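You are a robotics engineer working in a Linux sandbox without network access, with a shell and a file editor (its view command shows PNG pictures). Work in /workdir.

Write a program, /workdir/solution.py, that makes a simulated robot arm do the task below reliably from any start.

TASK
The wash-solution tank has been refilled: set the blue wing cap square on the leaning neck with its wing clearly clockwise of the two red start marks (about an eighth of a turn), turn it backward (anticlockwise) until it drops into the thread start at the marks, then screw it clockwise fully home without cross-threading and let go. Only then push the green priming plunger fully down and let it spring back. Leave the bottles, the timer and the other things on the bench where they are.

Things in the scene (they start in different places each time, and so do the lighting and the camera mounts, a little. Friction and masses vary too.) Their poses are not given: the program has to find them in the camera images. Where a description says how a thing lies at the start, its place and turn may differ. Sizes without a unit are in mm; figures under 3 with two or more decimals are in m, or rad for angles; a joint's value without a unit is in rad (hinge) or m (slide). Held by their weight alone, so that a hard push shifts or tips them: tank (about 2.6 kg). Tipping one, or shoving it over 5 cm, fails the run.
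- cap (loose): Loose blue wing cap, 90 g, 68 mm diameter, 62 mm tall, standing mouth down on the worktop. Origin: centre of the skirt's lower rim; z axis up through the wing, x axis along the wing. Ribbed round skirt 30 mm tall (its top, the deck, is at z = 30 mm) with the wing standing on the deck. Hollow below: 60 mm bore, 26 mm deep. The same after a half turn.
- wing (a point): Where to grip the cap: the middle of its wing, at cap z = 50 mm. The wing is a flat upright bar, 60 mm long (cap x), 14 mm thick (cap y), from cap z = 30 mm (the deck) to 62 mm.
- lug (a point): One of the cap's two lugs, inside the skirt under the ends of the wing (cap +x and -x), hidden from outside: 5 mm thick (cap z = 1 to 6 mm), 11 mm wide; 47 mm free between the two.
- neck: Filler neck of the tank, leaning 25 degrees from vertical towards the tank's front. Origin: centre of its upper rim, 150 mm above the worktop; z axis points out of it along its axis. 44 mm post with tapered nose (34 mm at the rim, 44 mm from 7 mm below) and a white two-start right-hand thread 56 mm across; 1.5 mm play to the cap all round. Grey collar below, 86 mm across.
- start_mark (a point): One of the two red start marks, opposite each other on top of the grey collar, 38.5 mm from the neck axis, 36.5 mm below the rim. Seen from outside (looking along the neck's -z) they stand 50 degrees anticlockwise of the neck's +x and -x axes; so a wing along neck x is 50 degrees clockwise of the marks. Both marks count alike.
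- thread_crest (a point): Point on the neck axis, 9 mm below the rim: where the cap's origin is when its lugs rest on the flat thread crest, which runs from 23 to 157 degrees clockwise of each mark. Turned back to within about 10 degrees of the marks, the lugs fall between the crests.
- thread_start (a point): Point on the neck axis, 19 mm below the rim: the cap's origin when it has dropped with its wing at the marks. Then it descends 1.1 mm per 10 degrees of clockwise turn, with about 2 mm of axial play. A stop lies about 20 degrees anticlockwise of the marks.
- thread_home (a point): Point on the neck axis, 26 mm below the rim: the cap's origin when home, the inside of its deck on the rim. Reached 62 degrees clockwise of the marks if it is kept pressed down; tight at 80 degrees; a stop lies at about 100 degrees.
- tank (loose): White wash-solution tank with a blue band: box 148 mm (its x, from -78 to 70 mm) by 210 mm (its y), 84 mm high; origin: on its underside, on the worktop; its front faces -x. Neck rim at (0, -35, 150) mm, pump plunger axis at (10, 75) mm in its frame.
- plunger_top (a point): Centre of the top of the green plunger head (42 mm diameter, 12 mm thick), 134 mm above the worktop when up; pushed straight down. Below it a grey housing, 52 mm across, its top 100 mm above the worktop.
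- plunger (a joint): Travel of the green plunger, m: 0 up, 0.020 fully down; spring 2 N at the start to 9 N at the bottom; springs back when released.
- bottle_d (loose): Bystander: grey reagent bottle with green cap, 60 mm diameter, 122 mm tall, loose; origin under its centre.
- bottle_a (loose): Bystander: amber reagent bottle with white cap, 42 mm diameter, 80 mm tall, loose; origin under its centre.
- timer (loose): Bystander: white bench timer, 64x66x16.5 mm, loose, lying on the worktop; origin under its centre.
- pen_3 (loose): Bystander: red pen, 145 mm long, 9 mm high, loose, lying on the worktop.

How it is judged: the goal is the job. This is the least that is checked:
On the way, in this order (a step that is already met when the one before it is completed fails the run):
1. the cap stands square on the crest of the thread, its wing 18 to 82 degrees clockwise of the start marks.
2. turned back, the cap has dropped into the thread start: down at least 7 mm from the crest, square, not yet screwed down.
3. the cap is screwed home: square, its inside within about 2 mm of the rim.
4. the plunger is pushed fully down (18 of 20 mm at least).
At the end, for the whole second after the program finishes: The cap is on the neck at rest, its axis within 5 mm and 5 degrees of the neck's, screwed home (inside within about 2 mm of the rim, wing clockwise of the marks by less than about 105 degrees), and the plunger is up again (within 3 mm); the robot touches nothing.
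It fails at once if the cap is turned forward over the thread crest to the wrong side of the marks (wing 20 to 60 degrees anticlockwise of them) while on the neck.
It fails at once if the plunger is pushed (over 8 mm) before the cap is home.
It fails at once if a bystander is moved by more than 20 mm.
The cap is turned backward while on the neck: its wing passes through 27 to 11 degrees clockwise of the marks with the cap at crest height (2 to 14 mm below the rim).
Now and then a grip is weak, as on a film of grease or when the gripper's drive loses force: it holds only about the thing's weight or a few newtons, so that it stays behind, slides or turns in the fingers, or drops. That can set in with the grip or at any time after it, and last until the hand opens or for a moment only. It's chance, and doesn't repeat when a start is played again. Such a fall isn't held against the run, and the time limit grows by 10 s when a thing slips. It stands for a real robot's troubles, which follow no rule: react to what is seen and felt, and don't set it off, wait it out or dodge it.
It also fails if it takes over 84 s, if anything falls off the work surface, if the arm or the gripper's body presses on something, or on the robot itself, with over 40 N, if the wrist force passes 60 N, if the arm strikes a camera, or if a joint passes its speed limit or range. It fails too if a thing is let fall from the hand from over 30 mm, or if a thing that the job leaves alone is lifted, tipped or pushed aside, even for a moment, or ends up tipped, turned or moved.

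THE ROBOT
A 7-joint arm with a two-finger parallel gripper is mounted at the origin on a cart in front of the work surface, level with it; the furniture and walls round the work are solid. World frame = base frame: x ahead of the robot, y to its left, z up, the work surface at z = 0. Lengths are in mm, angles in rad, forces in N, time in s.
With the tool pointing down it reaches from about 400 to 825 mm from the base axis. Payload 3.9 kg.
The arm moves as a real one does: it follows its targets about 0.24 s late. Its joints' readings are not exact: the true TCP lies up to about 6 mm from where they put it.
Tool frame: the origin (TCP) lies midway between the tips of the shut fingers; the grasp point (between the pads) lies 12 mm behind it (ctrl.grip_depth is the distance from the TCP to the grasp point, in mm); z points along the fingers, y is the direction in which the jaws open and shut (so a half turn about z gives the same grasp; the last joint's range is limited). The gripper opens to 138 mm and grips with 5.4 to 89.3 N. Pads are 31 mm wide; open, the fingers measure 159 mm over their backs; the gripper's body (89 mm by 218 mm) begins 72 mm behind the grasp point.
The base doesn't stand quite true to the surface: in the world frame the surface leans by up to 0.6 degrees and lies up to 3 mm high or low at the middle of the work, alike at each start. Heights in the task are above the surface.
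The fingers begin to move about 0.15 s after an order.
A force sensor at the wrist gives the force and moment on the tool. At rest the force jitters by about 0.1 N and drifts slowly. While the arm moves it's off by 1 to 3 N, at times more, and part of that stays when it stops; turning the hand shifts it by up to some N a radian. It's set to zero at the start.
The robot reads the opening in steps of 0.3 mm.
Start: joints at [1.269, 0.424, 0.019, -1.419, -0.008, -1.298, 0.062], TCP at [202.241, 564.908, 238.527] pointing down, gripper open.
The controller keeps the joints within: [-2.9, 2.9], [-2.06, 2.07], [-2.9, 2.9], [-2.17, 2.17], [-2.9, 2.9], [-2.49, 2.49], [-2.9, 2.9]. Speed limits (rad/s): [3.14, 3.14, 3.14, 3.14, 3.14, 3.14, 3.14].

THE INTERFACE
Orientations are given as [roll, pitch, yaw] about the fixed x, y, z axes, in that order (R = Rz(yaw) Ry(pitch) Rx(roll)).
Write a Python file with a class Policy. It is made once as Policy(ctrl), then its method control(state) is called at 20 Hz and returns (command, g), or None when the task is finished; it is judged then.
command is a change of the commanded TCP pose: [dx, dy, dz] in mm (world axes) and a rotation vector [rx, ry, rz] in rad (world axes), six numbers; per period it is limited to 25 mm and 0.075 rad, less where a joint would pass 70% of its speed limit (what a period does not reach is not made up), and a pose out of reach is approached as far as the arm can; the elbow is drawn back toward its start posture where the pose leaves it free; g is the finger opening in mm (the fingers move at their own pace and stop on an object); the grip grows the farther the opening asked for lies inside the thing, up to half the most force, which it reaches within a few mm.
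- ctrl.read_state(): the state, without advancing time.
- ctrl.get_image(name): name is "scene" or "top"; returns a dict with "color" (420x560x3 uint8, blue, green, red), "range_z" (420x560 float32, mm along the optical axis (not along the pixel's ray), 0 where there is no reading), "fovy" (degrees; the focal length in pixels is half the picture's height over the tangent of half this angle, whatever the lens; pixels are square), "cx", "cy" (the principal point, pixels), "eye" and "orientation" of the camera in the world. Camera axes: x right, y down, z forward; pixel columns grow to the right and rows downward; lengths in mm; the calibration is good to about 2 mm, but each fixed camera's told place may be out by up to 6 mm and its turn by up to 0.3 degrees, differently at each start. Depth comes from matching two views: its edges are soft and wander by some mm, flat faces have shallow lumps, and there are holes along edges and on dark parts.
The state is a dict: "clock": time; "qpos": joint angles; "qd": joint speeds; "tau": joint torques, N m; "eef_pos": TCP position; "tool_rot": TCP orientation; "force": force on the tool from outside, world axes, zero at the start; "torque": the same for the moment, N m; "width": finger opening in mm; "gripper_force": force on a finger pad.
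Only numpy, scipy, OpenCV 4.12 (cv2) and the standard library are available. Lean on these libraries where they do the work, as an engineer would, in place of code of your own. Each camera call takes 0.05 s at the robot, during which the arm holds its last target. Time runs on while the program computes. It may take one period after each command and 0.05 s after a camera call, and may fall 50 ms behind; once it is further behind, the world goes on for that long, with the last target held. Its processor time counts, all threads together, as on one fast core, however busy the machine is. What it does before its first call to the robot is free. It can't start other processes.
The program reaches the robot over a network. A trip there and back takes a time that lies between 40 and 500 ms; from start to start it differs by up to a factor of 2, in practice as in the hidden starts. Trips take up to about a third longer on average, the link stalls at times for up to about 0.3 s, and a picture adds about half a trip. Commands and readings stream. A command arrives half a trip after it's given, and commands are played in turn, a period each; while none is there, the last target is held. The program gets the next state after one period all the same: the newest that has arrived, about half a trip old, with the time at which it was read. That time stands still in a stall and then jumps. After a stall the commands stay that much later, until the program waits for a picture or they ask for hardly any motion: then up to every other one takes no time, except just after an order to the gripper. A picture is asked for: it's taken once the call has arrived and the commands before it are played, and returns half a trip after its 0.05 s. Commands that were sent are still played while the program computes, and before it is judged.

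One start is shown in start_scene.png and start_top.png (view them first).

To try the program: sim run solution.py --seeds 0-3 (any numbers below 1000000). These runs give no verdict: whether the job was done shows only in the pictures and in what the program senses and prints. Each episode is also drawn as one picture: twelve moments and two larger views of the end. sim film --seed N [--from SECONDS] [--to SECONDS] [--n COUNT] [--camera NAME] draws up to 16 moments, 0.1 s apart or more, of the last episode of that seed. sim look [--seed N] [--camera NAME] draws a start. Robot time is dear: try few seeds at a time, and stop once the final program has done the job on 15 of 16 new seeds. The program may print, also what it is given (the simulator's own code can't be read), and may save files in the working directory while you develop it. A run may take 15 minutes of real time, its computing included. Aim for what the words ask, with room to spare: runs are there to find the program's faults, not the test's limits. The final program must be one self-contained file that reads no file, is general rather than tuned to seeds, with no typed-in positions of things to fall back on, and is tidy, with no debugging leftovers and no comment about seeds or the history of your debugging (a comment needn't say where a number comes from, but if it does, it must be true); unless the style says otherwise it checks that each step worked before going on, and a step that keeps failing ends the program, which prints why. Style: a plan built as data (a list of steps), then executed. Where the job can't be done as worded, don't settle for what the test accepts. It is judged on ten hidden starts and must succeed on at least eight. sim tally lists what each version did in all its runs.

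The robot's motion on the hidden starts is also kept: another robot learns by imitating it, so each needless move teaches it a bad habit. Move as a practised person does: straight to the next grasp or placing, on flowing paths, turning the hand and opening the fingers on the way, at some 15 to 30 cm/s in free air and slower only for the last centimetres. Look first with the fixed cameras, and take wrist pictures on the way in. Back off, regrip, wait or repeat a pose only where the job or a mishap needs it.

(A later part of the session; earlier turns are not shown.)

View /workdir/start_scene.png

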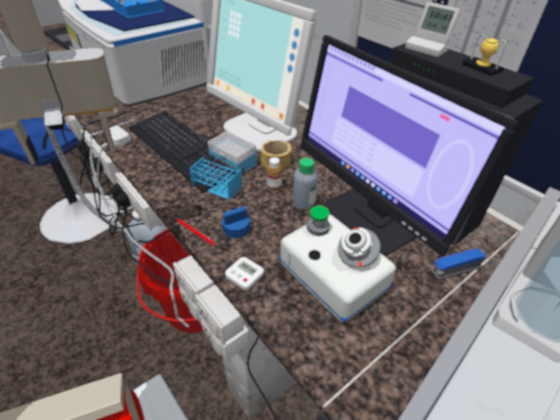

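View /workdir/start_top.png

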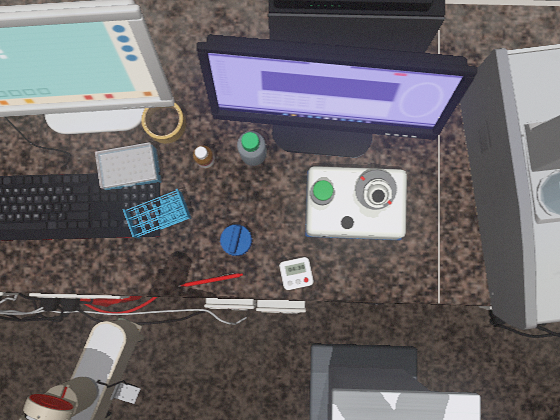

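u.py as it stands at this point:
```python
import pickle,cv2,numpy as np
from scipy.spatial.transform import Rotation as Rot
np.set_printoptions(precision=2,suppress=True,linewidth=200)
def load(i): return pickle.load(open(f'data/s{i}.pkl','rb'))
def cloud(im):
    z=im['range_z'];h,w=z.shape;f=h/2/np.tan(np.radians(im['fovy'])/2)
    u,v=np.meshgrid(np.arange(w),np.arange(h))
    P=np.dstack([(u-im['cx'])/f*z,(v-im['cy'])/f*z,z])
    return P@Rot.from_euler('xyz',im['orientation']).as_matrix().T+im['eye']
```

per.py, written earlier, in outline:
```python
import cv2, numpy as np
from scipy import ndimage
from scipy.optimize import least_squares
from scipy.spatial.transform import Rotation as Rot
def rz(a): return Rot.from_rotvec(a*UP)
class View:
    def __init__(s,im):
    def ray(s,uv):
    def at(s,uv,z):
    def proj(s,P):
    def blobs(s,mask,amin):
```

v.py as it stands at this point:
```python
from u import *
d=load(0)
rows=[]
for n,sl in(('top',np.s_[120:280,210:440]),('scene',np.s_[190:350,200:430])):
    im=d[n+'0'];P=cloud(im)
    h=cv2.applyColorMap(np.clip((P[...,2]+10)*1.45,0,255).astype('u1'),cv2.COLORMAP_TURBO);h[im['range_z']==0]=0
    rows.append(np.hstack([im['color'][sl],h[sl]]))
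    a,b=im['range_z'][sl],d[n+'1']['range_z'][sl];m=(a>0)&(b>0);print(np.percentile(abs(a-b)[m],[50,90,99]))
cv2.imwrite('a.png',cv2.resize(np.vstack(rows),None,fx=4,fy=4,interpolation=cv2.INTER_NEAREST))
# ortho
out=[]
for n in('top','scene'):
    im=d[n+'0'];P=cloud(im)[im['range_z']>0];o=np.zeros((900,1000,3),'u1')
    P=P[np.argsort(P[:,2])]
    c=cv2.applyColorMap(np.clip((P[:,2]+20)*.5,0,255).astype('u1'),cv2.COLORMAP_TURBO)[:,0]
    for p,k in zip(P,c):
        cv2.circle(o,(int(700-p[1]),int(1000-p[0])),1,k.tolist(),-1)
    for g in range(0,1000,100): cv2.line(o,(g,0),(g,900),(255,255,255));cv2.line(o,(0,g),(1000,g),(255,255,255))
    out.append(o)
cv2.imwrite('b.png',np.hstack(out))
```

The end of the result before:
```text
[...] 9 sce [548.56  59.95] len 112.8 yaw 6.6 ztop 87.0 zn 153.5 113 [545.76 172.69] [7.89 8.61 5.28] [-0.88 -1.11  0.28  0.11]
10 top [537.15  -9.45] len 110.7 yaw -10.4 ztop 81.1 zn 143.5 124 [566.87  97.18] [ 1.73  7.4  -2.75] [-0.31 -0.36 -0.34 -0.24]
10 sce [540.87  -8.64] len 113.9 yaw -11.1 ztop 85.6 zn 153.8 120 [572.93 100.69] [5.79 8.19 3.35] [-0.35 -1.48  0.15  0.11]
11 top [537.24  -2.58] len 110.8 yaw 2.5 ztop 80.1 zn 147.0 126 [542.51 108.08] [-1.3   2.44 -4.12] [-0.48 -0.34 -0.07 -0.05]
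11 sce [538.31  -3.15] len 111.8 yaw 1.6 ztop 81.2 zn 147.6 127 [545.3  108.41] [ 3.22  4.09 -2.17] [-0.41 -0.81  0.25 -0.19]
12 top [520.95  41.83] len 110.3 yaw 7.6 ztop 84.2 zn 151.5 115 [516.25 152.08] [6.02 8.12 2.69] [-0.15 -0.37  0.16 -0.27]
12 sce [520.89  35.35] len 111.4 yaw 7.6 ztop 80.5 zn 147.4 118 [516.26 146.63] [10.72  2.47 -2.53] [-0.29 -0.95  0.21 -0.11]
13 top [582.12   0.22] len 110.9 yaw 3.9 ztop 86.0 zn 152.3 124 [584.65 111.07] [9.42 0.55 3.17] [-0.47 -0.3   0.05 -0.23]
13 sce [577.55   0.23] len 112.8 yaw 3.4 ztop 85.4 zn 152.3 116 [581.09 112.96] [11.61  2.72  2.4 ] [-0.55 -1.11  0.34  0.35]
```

```bash
cd /workdir; cat > v.py <<'E'
from u import *
from per import *
# straightness of the white seam line -> lens distortion
for i in range(4):
  d=load(i)
  for n in('top','scene'):
    v=View(d[n+'0']);uv=np.dstack(np.meshgrid(np.arange(560),np.arange(420)));G=v.at(uv,0)
    m=(G[...,0]>355)&(G[...,0]<790)&(G[...,1]>-125)&(G[...,1]<-75)&(abs(v.P[...,2])<12)&(v.hsv[...,2]>150)&(v.hsv[...,1]<45)
    Q=G[m]; print(i,n,[round(np.median(Q[abs(Q[:,0]-x)<20,1]),1) for x in range(380,790,50) if (abs(Q[:,0]-x)<20).sum()>5])
  v=View(d['scene0'])
  g=v.bgr[...,1]-np.maximum(v.bgr[...,0],v.bgr[...,2]);c=feats(v)[0].round().astype(int)
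  print(v.hsv[c[1]-14:c[1]+14,c[0]].T)
E
python3 v.py
sed -n '1,/^if __name__/p' per.py | head -n -1 > e1.py; cat >> e1.py <<'E'
import pickle
def capf(v):
    b=cv2.inRange(v.hsv,(101,110,40),(115,255,255))
    best=None
    for m,c in v.blobs(b,400):
        p=np.nanmedian(v.P[m],0)
        if not(15<p[2]<65 and 600<m.sum()<1100):continue
        Q=v.P[m];Q=Q[~np.isnan(Q[:,0])];w=np.clip(Q[:,2]-p[2],0,None)
        e=np.linalg.eigh(np.cov(Q[:,:2].T,aweights=w))[1][:,1]
        best=(v.at(c,20),np.arctan(e[1]/e[0]))
    return best
DOWN=Rot.from_euler('x',np.pi)
class Policy:
    def __init__(s,c):
        s.c=c;s.st=c.read_state();s.p=s.st['eef_pos'].copy();s.R=Rot.from_euler('xyz',s.st['tool_rot']);s.g=138;s.log=[];s.im={};s.tag='';s.gen=s.run()
    def control(s,st):
        s.st=st;s.log.append((s.tag,st,s.p.copy(),s.R.as_quat(),s.g))
        r=next(s.gen,None)
        if r is None: pickle.dump((s.log,s.im),open('data/e.pkl','wb'))
        return r
    def cmd(s,p,R):
        d=np.r_[p-s.p,(R*s.R.inv()).as_rotvec()];s.p,s.R=p,R;return d,s.g
    def move(s,p,R,T):
        p0,R0=s.p,s.R;w=(R*R0.inv()).as_rotvec();n=int(T*20)
        for i in range(1,n+1):
            u=i/n;u=u*u*(3-2*u);yield s.cmd(p0+(p-p0)*u,Rot.from_rotvec(w*u)*R0)
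    def wait(s,T):
        for i in range(int(T*20)): yield s.cmd(s.p,s.R)
    def snap(s,k):
        s.im[k]=({n:s.c.get_image(n) for n in('top','scene')},s.c.read_state())
    def run(s):
        s.snap('0');v=View(s.im['0'][0]['top']);c,b,zt,pl=feats(v);nk=v.at(b[0],150);e=pl-nk
        yaw=np.arctan2(e[1],e[0])-np.arctan2(110,10);cp,cy=capf(v);print(nk,yaw,cp,cy)
        R=rz(cy)*DOWN;s.g=50;s.tag='reach'
        yield from s.move(np.r_[cp[:2],110],R,2);yield from s.move(np.r_[cp[:2],40],R,1);yield from s.wait(.6);s.snap('pre')
        s.tag='close';s.g=0;yield from s.wait(1.5);s.snap('grip')
        s.tag='lift';yield from s.move(np.r_[cp[:2],200],R,1.2);yield from s.wait(.6);s.snap('up')
        N=rz(yaw)*LEAN;s.tag='carry'
        yield from s.move(nk+N.apply([0,0,80]),N*DOWN,2);yield from s.wait(.8);s.snap('h1')
        s.tag='h';yield from s.move(nk+N.apply([0,0,54]),N*DOWN,.6);yield from s.wait(.8);s.snap('h2')
        s.tag='down';f0=s.st['force'];z=N.apply(UP)
        while (s.st['force']-f0)@z<4 and (s.p-nk)@z>15: yield s.cmd(s.p-z*.2,s.R)
        s.tag='hold';yield from s.wait(1.5);s.snap('on');s.im['N']=(nk,N.as_quat())
E
sim run e1.py --seeds 0; ls pics
```

```text
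0 top []
0 scene []
[[125 120 120 128  74  67  69  71  73  73  73  73  73  74  74  74  73  74  73  73  71  71  69  68  78 105 113 110]
 [ 29  25  16  20  48 138 188 217 251 255 255 255 255 255 255 255 255 255 255 243 229 219 171  88  23  13  10  16]
 [ 53  52  49  51  59 102 148 169 173 173 173 174 174 174 174 174 174 175 174 168 148 122 109 107 110 114 105  95]]
1 top []
1 scene []
[[120 150 176   3   9  47  66  70  72  72  72  71  71  71  71  71  71  71  71  70  70  70  69  71  74  93 110 108]
 [ 28  13  26  32  35  48 120 174 197 198 195 190 187 184 187 187 186 186 186 173 173 157 135 112  61  22  21  25]
 [ 55  61  79  87  94 102 130 152 158 157 158 158 158 158 158 158 159 159 159 159 150 125 102  96 100 106 110 103]]
2 top [np.float64(-75.9), np.float64(-75.8), np.float64(-76.6), np.float64(-76.5), np.float64(-76.0), np.float64(-75.7)]
2 scene []
[[  8   7   7  10  25  62  70  74  74  74  74  74  74  75  74  75  74  75  74  74  72  72  71  70  78 107 129 129]
 [ 49  51  48  45  37 108 188 249 255 255 255 255 255 255 255 255 255 255 255 255 211 209 212 136  48  19  20  21]
 [ 83  90  91  85  75 104 148 171 177 177 178 178 178 179 179 179 178 179 179 178 167 134 100  92  90  93  91  84]]
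3 top []
3 scene []
[[117 127 120 127 123  81  70  71  72  74  74  73  73  73  72  73  72  73  72  72  72  71  69  69  86 116 124 114]
 [ 40  40  36  41  41  54 146 195 215 237 239 223 223 217 213 217 213 212 207 206 211 212 178  89  19  15  16  13]
 [ 58  57  57  56  56  61 108 152 170 173 174 174 173 175 176 176 175 176 177 170 146 114  99 100 107 117 112  97]]
seed 0: ran (26.73 s, 0.07 s of it while the program computed)
  peaks (forces smoothed over 0.04 s; joint_speed as a share of its limit): {'wrist_N': 19.52, 'joint_speed': 0.18}
  printed:
    [513.79194882  -2.33534788 150.        ] -0.17050343953561153 [514.46368455 362.85364321  20.        ] 0.3991066360530357
seed 0 drawn, picture: /workdir/pics/film_15_0.png
1 run
film_15_0.png
```

View /workdir/pics/film_15_0.png

```bash
cd /workdir; cp data/e.pkl data/e0.pkl; cat > v.py <<'E'
from u import *
from per import *
log,im=pickle.load(open('data/e0.pkl','rb'))
nk,q=im['N'];N=Rot.from_quat(q)
rows=[]
for n in('top','scene'):
  r=[]
  for k in('pre','grip','up','h1','h2','on'):
    v=View(im[k][0][n]);c=v.proj(im[k][1]['eef_pos'])
    a=cv2.resize(cv2.getRectSubPix(im[k][0][n]['color'],(128,96),tuple(c.round())),None,fx=5,fy=5,interpolation=cv2.INTER_CUBIC);cv2.circle(a,(320,240),3,(0,0,255),-1);r.append(a)
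  rows+=[np.hstack(r[:3]),np.hstack(r[3:])]
cv2.imwrite('a.png',np.vstack(rows))
for i,(t,st,p,q,g) in enumerate(log):
    if i%(3 if t in('close','hold') or i>len(log)-70 else 10)==0:
        print(t,'%.2f'%st['clock'],N.inv().apply(p-nk),N.inv().apply(st['eef_pos']-p),np.degrees((Rot.from_euler('xyz',st['tool_rot'])*Rot.from_quat(q).inv()).as_rotvec()),N.inv().apply(st['force']),N.inv().apply(st['torque']),'%.1f %.1f'%(st['width'],st['gripper_force']))
print(st['qpos'])
E
python3 v.py
```

View /workdir/a.png

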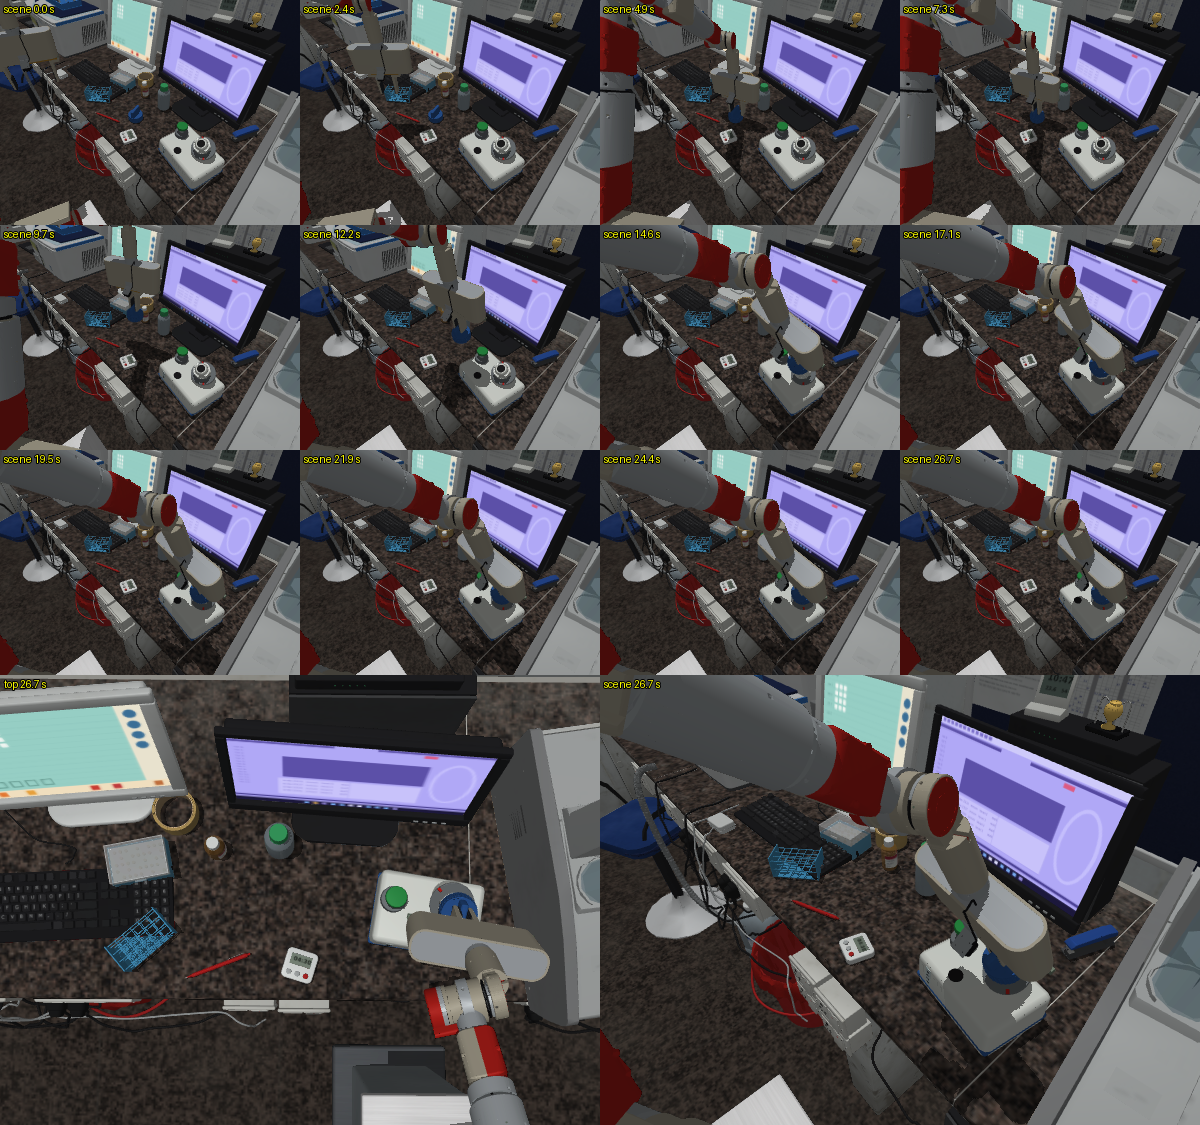

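```text
 0.00 [-329.66  507.89  250.87] [0. 0. 0.] [-0.  0.  0.] [0. 0. 0.] [-0. -0. -0.] 137.7 0.0
reach 1.37 [-289.48  484.78  210.05] [-40.07  23.22  40.91] [0.08 0.02 7.36] [-0.52  0.26  0.18] [0.   0.04 0.01] 126.5 0.0
reach 1.87 [-201.06  433.95  120.26] [-86.33  51.19  92.39] [-0.05 -0.24 16.74] [ 0.39  0.22 -0.33] [ 0.03  0.01 -0.01] 50.0 0.0
reach 2.36 [-112.65  383.11   30.47] [-95.97  56.82 102.4 ] [ 0.03 -0.21 18.39] [-0.7   0.22 -0.24] [-0.01  0.    0.  ] 50.0 0.0
reach 2.87 [-72.46 360.01 -10.34] [-46.68  20.26  47.61] [-0.47  0.31  8.65] [ 1.15 -0.49 -0.66] [ 0.03 -0.08 -0.03] 50.0 0.0
reach 3.35 [-87.26 360.01 -42.07] [14.72 -2.95 34.12] [-0.44  0.01  0.45] [ 1.16 -1.5  -0.34] [-0.05 -0.09  0.02] 50.0 0.0
reach 3.86 [-102.05  360.01  -73.79] [19.56 -0.1  36.11] [-0.26 -0.1   0.25] [ 0.71 -0.32 -0.35] [-0.02 -0.02 -0.  ] 50.0 0.0
reach 4.37 [-102.05  360.01  -73.79] [ 2.73 -1.7   2.13] [-0.38  0.04  0.23] [-0.17 -0.34 -0.91] [-0.02 -0.03  0.  ] 50.0 0.0
close 5.56 [-102.05  360.01  -73.79] [ 0.72 -2.06 -1.38] [-0.46  0.13  0.23] [ 0.46 -0.38 -0.34] [-0.   -0.03  0.  ] 50.0 0.0
close 5.72 [-102.05  360.01  -73.79] [ 0.71 -2.07 -1.38] [-0.46  0.13  0.23] [ 0.32 -0.28 -0.43] [-0.   -0.03  0.  ] 50.0 0.0
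close 5.86 [-102.05  360.01  -73.79] [ 0.66 -2.03 -1.34] [-0.45  0.14  0.24] [ 0.44 -0.27 -0.6 ] [-0.   -0.05 -0.01] 50.0 0.0
close 6.02 [-102.05  360.01  -73.79] [ 1.11 -1.69 -0.57] [-0.39  0.08  0.17] [ 0.12  0.28 -0.74] [ 0.09  0.01 -0.06] 22.7 0.2
close 6.14 [-102.05  360.01  -73.79] [ 1.43 -1.48 -0.43] [-0.37  0.04  0.22] [ 0.15 -0.32 -1.1 ] [ 0.02 -0.01 -0.02] 13.8 44.5
close 6.30 [-102.05  360.01  -73.79] [ 1.3  -1.88 -0.35] [-0.39  0.06  0.21] [ 0.18 -0.27 -1.36] [ 0.03 -0.03 -0.03] 13.8 44.5
close 6.47 [-102.05  360.01  -73.79] [ 1.39 -1.86 -0.37] [-0.38  0.05  0.22] [ 0.04 -0.24 -1.63] [ 0.01 -0.06 -0.02] 13.8 44.5
close 6.62 [-102.05  360.01  -73.79] [ 1.46 -1.82 -0.31] [-0.38  0.04  0.23] [ 0.02 -0.1  -1.66] [-0.   -0.05  0.  ] 13.8 44.5
close 6.76 [-102.05  360.01  -73.79] [ 1.53 -1.78 -0.25] [-0.38  0.04  0.23] [ 0.04 -0.17 -1.6 ] [ 0.   -0.04 -0.  ] 13.8 44.5
close 6.92 [-102.05  360.01  -73.79] [ 1.57 -1.75 -0.22] [-0.37  0.04  0.23] [-0.1  -0.19 -1.65] [ 0.   -0.04 -0.01] 13.8 44.5
lift 8.28 [-84.52 360.01 -36.19] [-15.96  -1.73 -37.79] [-0.37  0.03  0.23] [-0.04 -0.1  -1.72] [ 0.01 -0.04 -0.01] 13.8 44.5
lift 8.79 [-44.99 360.01  48.57] [-39.53  -2.28 -87.36] [-0.38  0.04  0.23] [ 1.41  1.01 -3.24] [ 0.11 -0.16 -0.05] 13.8 44.5
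lift 9.28 [-34.43 360.01  71.22] [-13.8   -1.87 -33.03] [-0.33 -0.02  0.23] [ 0.55 -0.27 -0.74] [ 0.01 -0.03 -0.  ] 13.8 44.5
carry 10.75 [-34.18 357.4   71.29] [ 1.36  0.91 -0.24] [-0.39  0.21  0.47] [ 0.04 -0.45 -1.32] [-0.01 -0.05 -0.01] 13.8 44.5
carry 11.26 [-26.99 282.25  73.12] [-3.21 76.41 -0.04] [-0.71  4.98  7.  ] [ 1.11  0.64 -1.67] [ 0.15 -0.18 -0.08] 13.8 44.5
carry 11.76 [-14.64 153.09  76.27] [-13.63 140.19  -0.06] [-1.53  9.68 12.96] [ 1.02 -0.47 -1.06] [ 0.04  0.06 -0.01] 13.8 44.5
carry 12.23 [-3.58 37.44 79.09] [-12.11 136.25   0.44] [-1.58  9.67 12.56] [ 0.39 -0.33 -0.68] [-0.05  0.3   0.02] 13.8 44.5
carry 12.76 [-0.  0. 80.] [-2.37 45.61  1.68] [-0.73  3.65  4.3 ] [-0.1  -0.97 -0.46] [-0.06  0.53  0.  ] 13.8 44.5
carry 13.26 [-0.  0. 80.] [ 1.56 -1.15 -0.1 ] [-0.37  0.37  0.09] [ 0.33 -0.83 -1.22] [-0.04  0.6  -0.01] 13.8 44.5
h 14.72 [-0.  0. 67.] [ 1.65 -2.01 12.86] [-0.37  0.24  0.04] [ 0.22 -0.72 -1.03] [-0.02  0.61 -0.02] 13.8 44.5
h 15.22 [ 0.  0. 54.] [ 2.41 -1.99 15.79] [-0.35  0.07  0.11] [ 0.53 -0.43 -0.99] [-0.02  0.6  -0.01] 13.8 44.5
h 15.72 [ 0.  0. 54.] [ 1.65 -1.74  0.25] [-0.37  0.23  0.08] [ 0.81 -0.63 -1.36] [-0.02  0.59 -0.01] 13.8 44.5
down 17.22 [ 0.   0.  52.4] [ 1.58 -1.73  1.4 ] [-0.36  0.24  0.07] [ 0.48 -0.54 -1.32] [-0.01  0.6  -0.01] 13.8 44.5
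down 17.72 [ 0.   0.  50.4] [ 1.99 -1.53  1.99] [-0.36  0.2   0.09] [ 0.37 -0.55 -1.22] [-0.01  0.53 -0.  ] 13.8 44.5
down 18.21 [ 0.   0.  48.4] [ 1.65 -1.62  1.99] [-0.36  0.23  0.08] [ 0.09 -0.62 -1.22] [ 0.   0.6 -0. ] 13.8 44.5
down 18.72 [ 0.   0.  46.4] [ 1.34 -2.01  1.85] [-0.37  0.26  0.05] [ 0.43 -0.68 -1.11] [-0.01  0.59 -0.01] 13.8 44.5
down 19.22 [ 0.   0.  44.4] [ 1.88 -1.84  2.03] [-0.36  0.22  0.05] [ 0.42 -0.62 -1.08] [-0.02  0.59 -0.01] 13.8 44.5
down 19.72 [ 0.   0.  42.4] [ 1.5  -1.93  1.9 ] [-0.37  0.25  0.05] [ 0.58 -0.55 -0.85] [-0.01  0.59 -0.01] 13.8 44.5
down 20.21 [ 0.   0.  40.4] [ 2.04 -1.8   2.09] [-0.36  0.2   0.06] [ 0.76 -0.48 -0.66] [-0.02  0.56 -0.01] 13.8 44.5
down 20.71 [ 0.   0.  38.4] [ 1.63 -1.97  1.99] [-0.36  0.24  0.05] [ 0.59 -0.6  -1.54] [-0.02  0.6  -0.01] 13.8 44.5
down 20.97 [ 0.   0.  37.2] [ 1.91 -1.93  2.24] [-0.36  0.21  0.04] [ 0.5  -0.81 -1.35] [-0.02  0.6  -0.01] 13.8 44.5
down 21.16 [ 0.   0.  36.6] [ 1.35 -2.1   1.91] [-0.37  0.26  0.04] [ 0.41 -0.73 -1.14] [-0.02  0.62 -0.  ] 13.8 44.5
down 21.30 [ 0.  0. 36.] [ 1.38 -2.13  1.93] [-0.37  0.25  0.04] [ 0.4  -0.28 -0.95] [-0.01  0.58 -0.01] 13.8 44.5
down 21.45 [ 0.   0.  35.4] [ 1.49 -2.13  1.98] [-0.37  0.25  0.03] [ 0.5  -0.47 -0.96] [-0.    0.6  -0.01] 13.8 44.5
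down 21.62 [ 0.   0.  34.8] [ 1.66 -2.13  1.96] [-0.37  0.23  0.03] [ 0.35 -0.39 -1.18] [-0.01  0.61 -0.01] 13.8 44.5
down 21.77 [ 0.   0.  34.2] [ 1.81 -2.13  2.01] [-0.37  0.22  0.02] [ 0.53 -0.14 -1.13] [-0.01  0.6  -0.02] 13.8 44.5
down 21.92 [ 0.   0.  33.6] [ 1.95 -2.    2.06] [-0.36  0.21  0.04] [ 0.59 -0.58 -0.75] [-0.03  0.59 -0.01] 13.8 44.5
down 22.07 [ 0.  0. 33.] [ 1.54 -1.68  1.94] [-0.36  0.24  0.08] [ 0.71 -0.51 -0.79] [ 0.    0.6  -0.01] 13.8 44.5
down 22.15 [ 0.   0.  32.4] [ 1.02 -1.9   2.08] [-0.37  0.3   0.07] [ 0.05 -0.65 -1.3 ] [-0.02  0.61 -0.02] 13.8 44.5
down 22.37 [ 0.   0.  31.8] [ 1.42 -1.79  1.92] [-0.36  0.25  0.07] [ 0.36 -0.18 -1.05] [-0.01  0.6  -0.  ] 13.8 44.5
down 22.52 [ 0.   0.  31.2] [ 1.55 -1.8   1.99] [-0.36  0.24  0.07] [ 0.37 -0.25 -1.05] [-0.01  0.6  -0.01] 13.8 44.5
down 22.67 [ 0.   0.  30.6] [ 1.65 -1.8   2.25] [-0.36  0.23  0.06] [ 0.33 -0.71 -1.12] [-0.02  0.59 -0.01] 13.8 44.5
down 22.82 [ 0.  0. 30.] [ 1.74 -1.85  2.54] [-0.37  0.23  0.09] [ 0.06 -0.42  1.64] [0.04 0.72 0.01] 13.8 44.5
hold 22.93 [ 0.   0.  29.8] [ 2.1  -1.76  2.63] [-0.57  0.23  0.55] [ 0.03 -0.83  6.43] [0.05 0.87 0.05] 13.8 44.5
hold 23.09 [ 0.   0.  29.8] [ 2.16 -1.9   2.44] [-0.55  0.23  0.49] [-0.89 -1.67 13.11] [0.16 1.13 0.04] 13.8 44.6
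hold 23.25 [ 0.   0.  29.8] [ 2.24 -2.03  2.27] [-0.53  0.24  0.46] [-1.64 -1.95 18.69] [0.21 1.37 0.08] 13.8 44.7
hold 23.41 [ 0.   0.  29.8] [ 3.21 -1.88  1.81] [-0.52  0.1   0.47] [-0.43 -2.   17.93] [0.13 1.07 0.06] 13.8 44.6
hold 23.56 [ 0.   0.  29.8] [ 3.51 -1.85  1.64] [-0.51  0.06  0.47] [ 0.03 -1.97 18.46] [0.16 1.02 0.06] 13.8 44.6
hold 23.71 [ 0.   0.  29.8] [ 3.54 -1.88  1.61] [-0.51  0.06  0.47] [-0.29 -2.14 19.17] [0.17 1.06 0.07] 13.8 44.6
hold 23.87 [ 0.   0.  29.8] [ 3.55 -1.88  1.61] [-0.51  0.06  0.47] [-0.35 -2.08 19.4 ] [0.16 1.06 0.07] 13.8 44.7
hold 23.99 [ 0.   0.  29.8] [ 3.54 -1.88  1.6 ] [-0.51  0.06  0.47] [-0.27 -2.15 19.42] [0.16 1.07 0.07] 13.8 44.7
hold 24.06 [ 0.   0.  29.8] [ 3.54 -1.88  1.6 ] [-0.51  0.06  0.47] [-0.28 -2.19 19.36] [0.17 1.07 0.06] 13.8 44.7
hold 24.28 [ 0.   0.  29.8] [ 3.54 -1.88  1.6 ] [-0.51  0.06  0.47] [-0.23 -2.07 19.36] [0.16 1.06 0.07] 13.8 44.7
[ 0.52  0.14 -0.4  -2.11 -0.18 -0.49  0.44]
```

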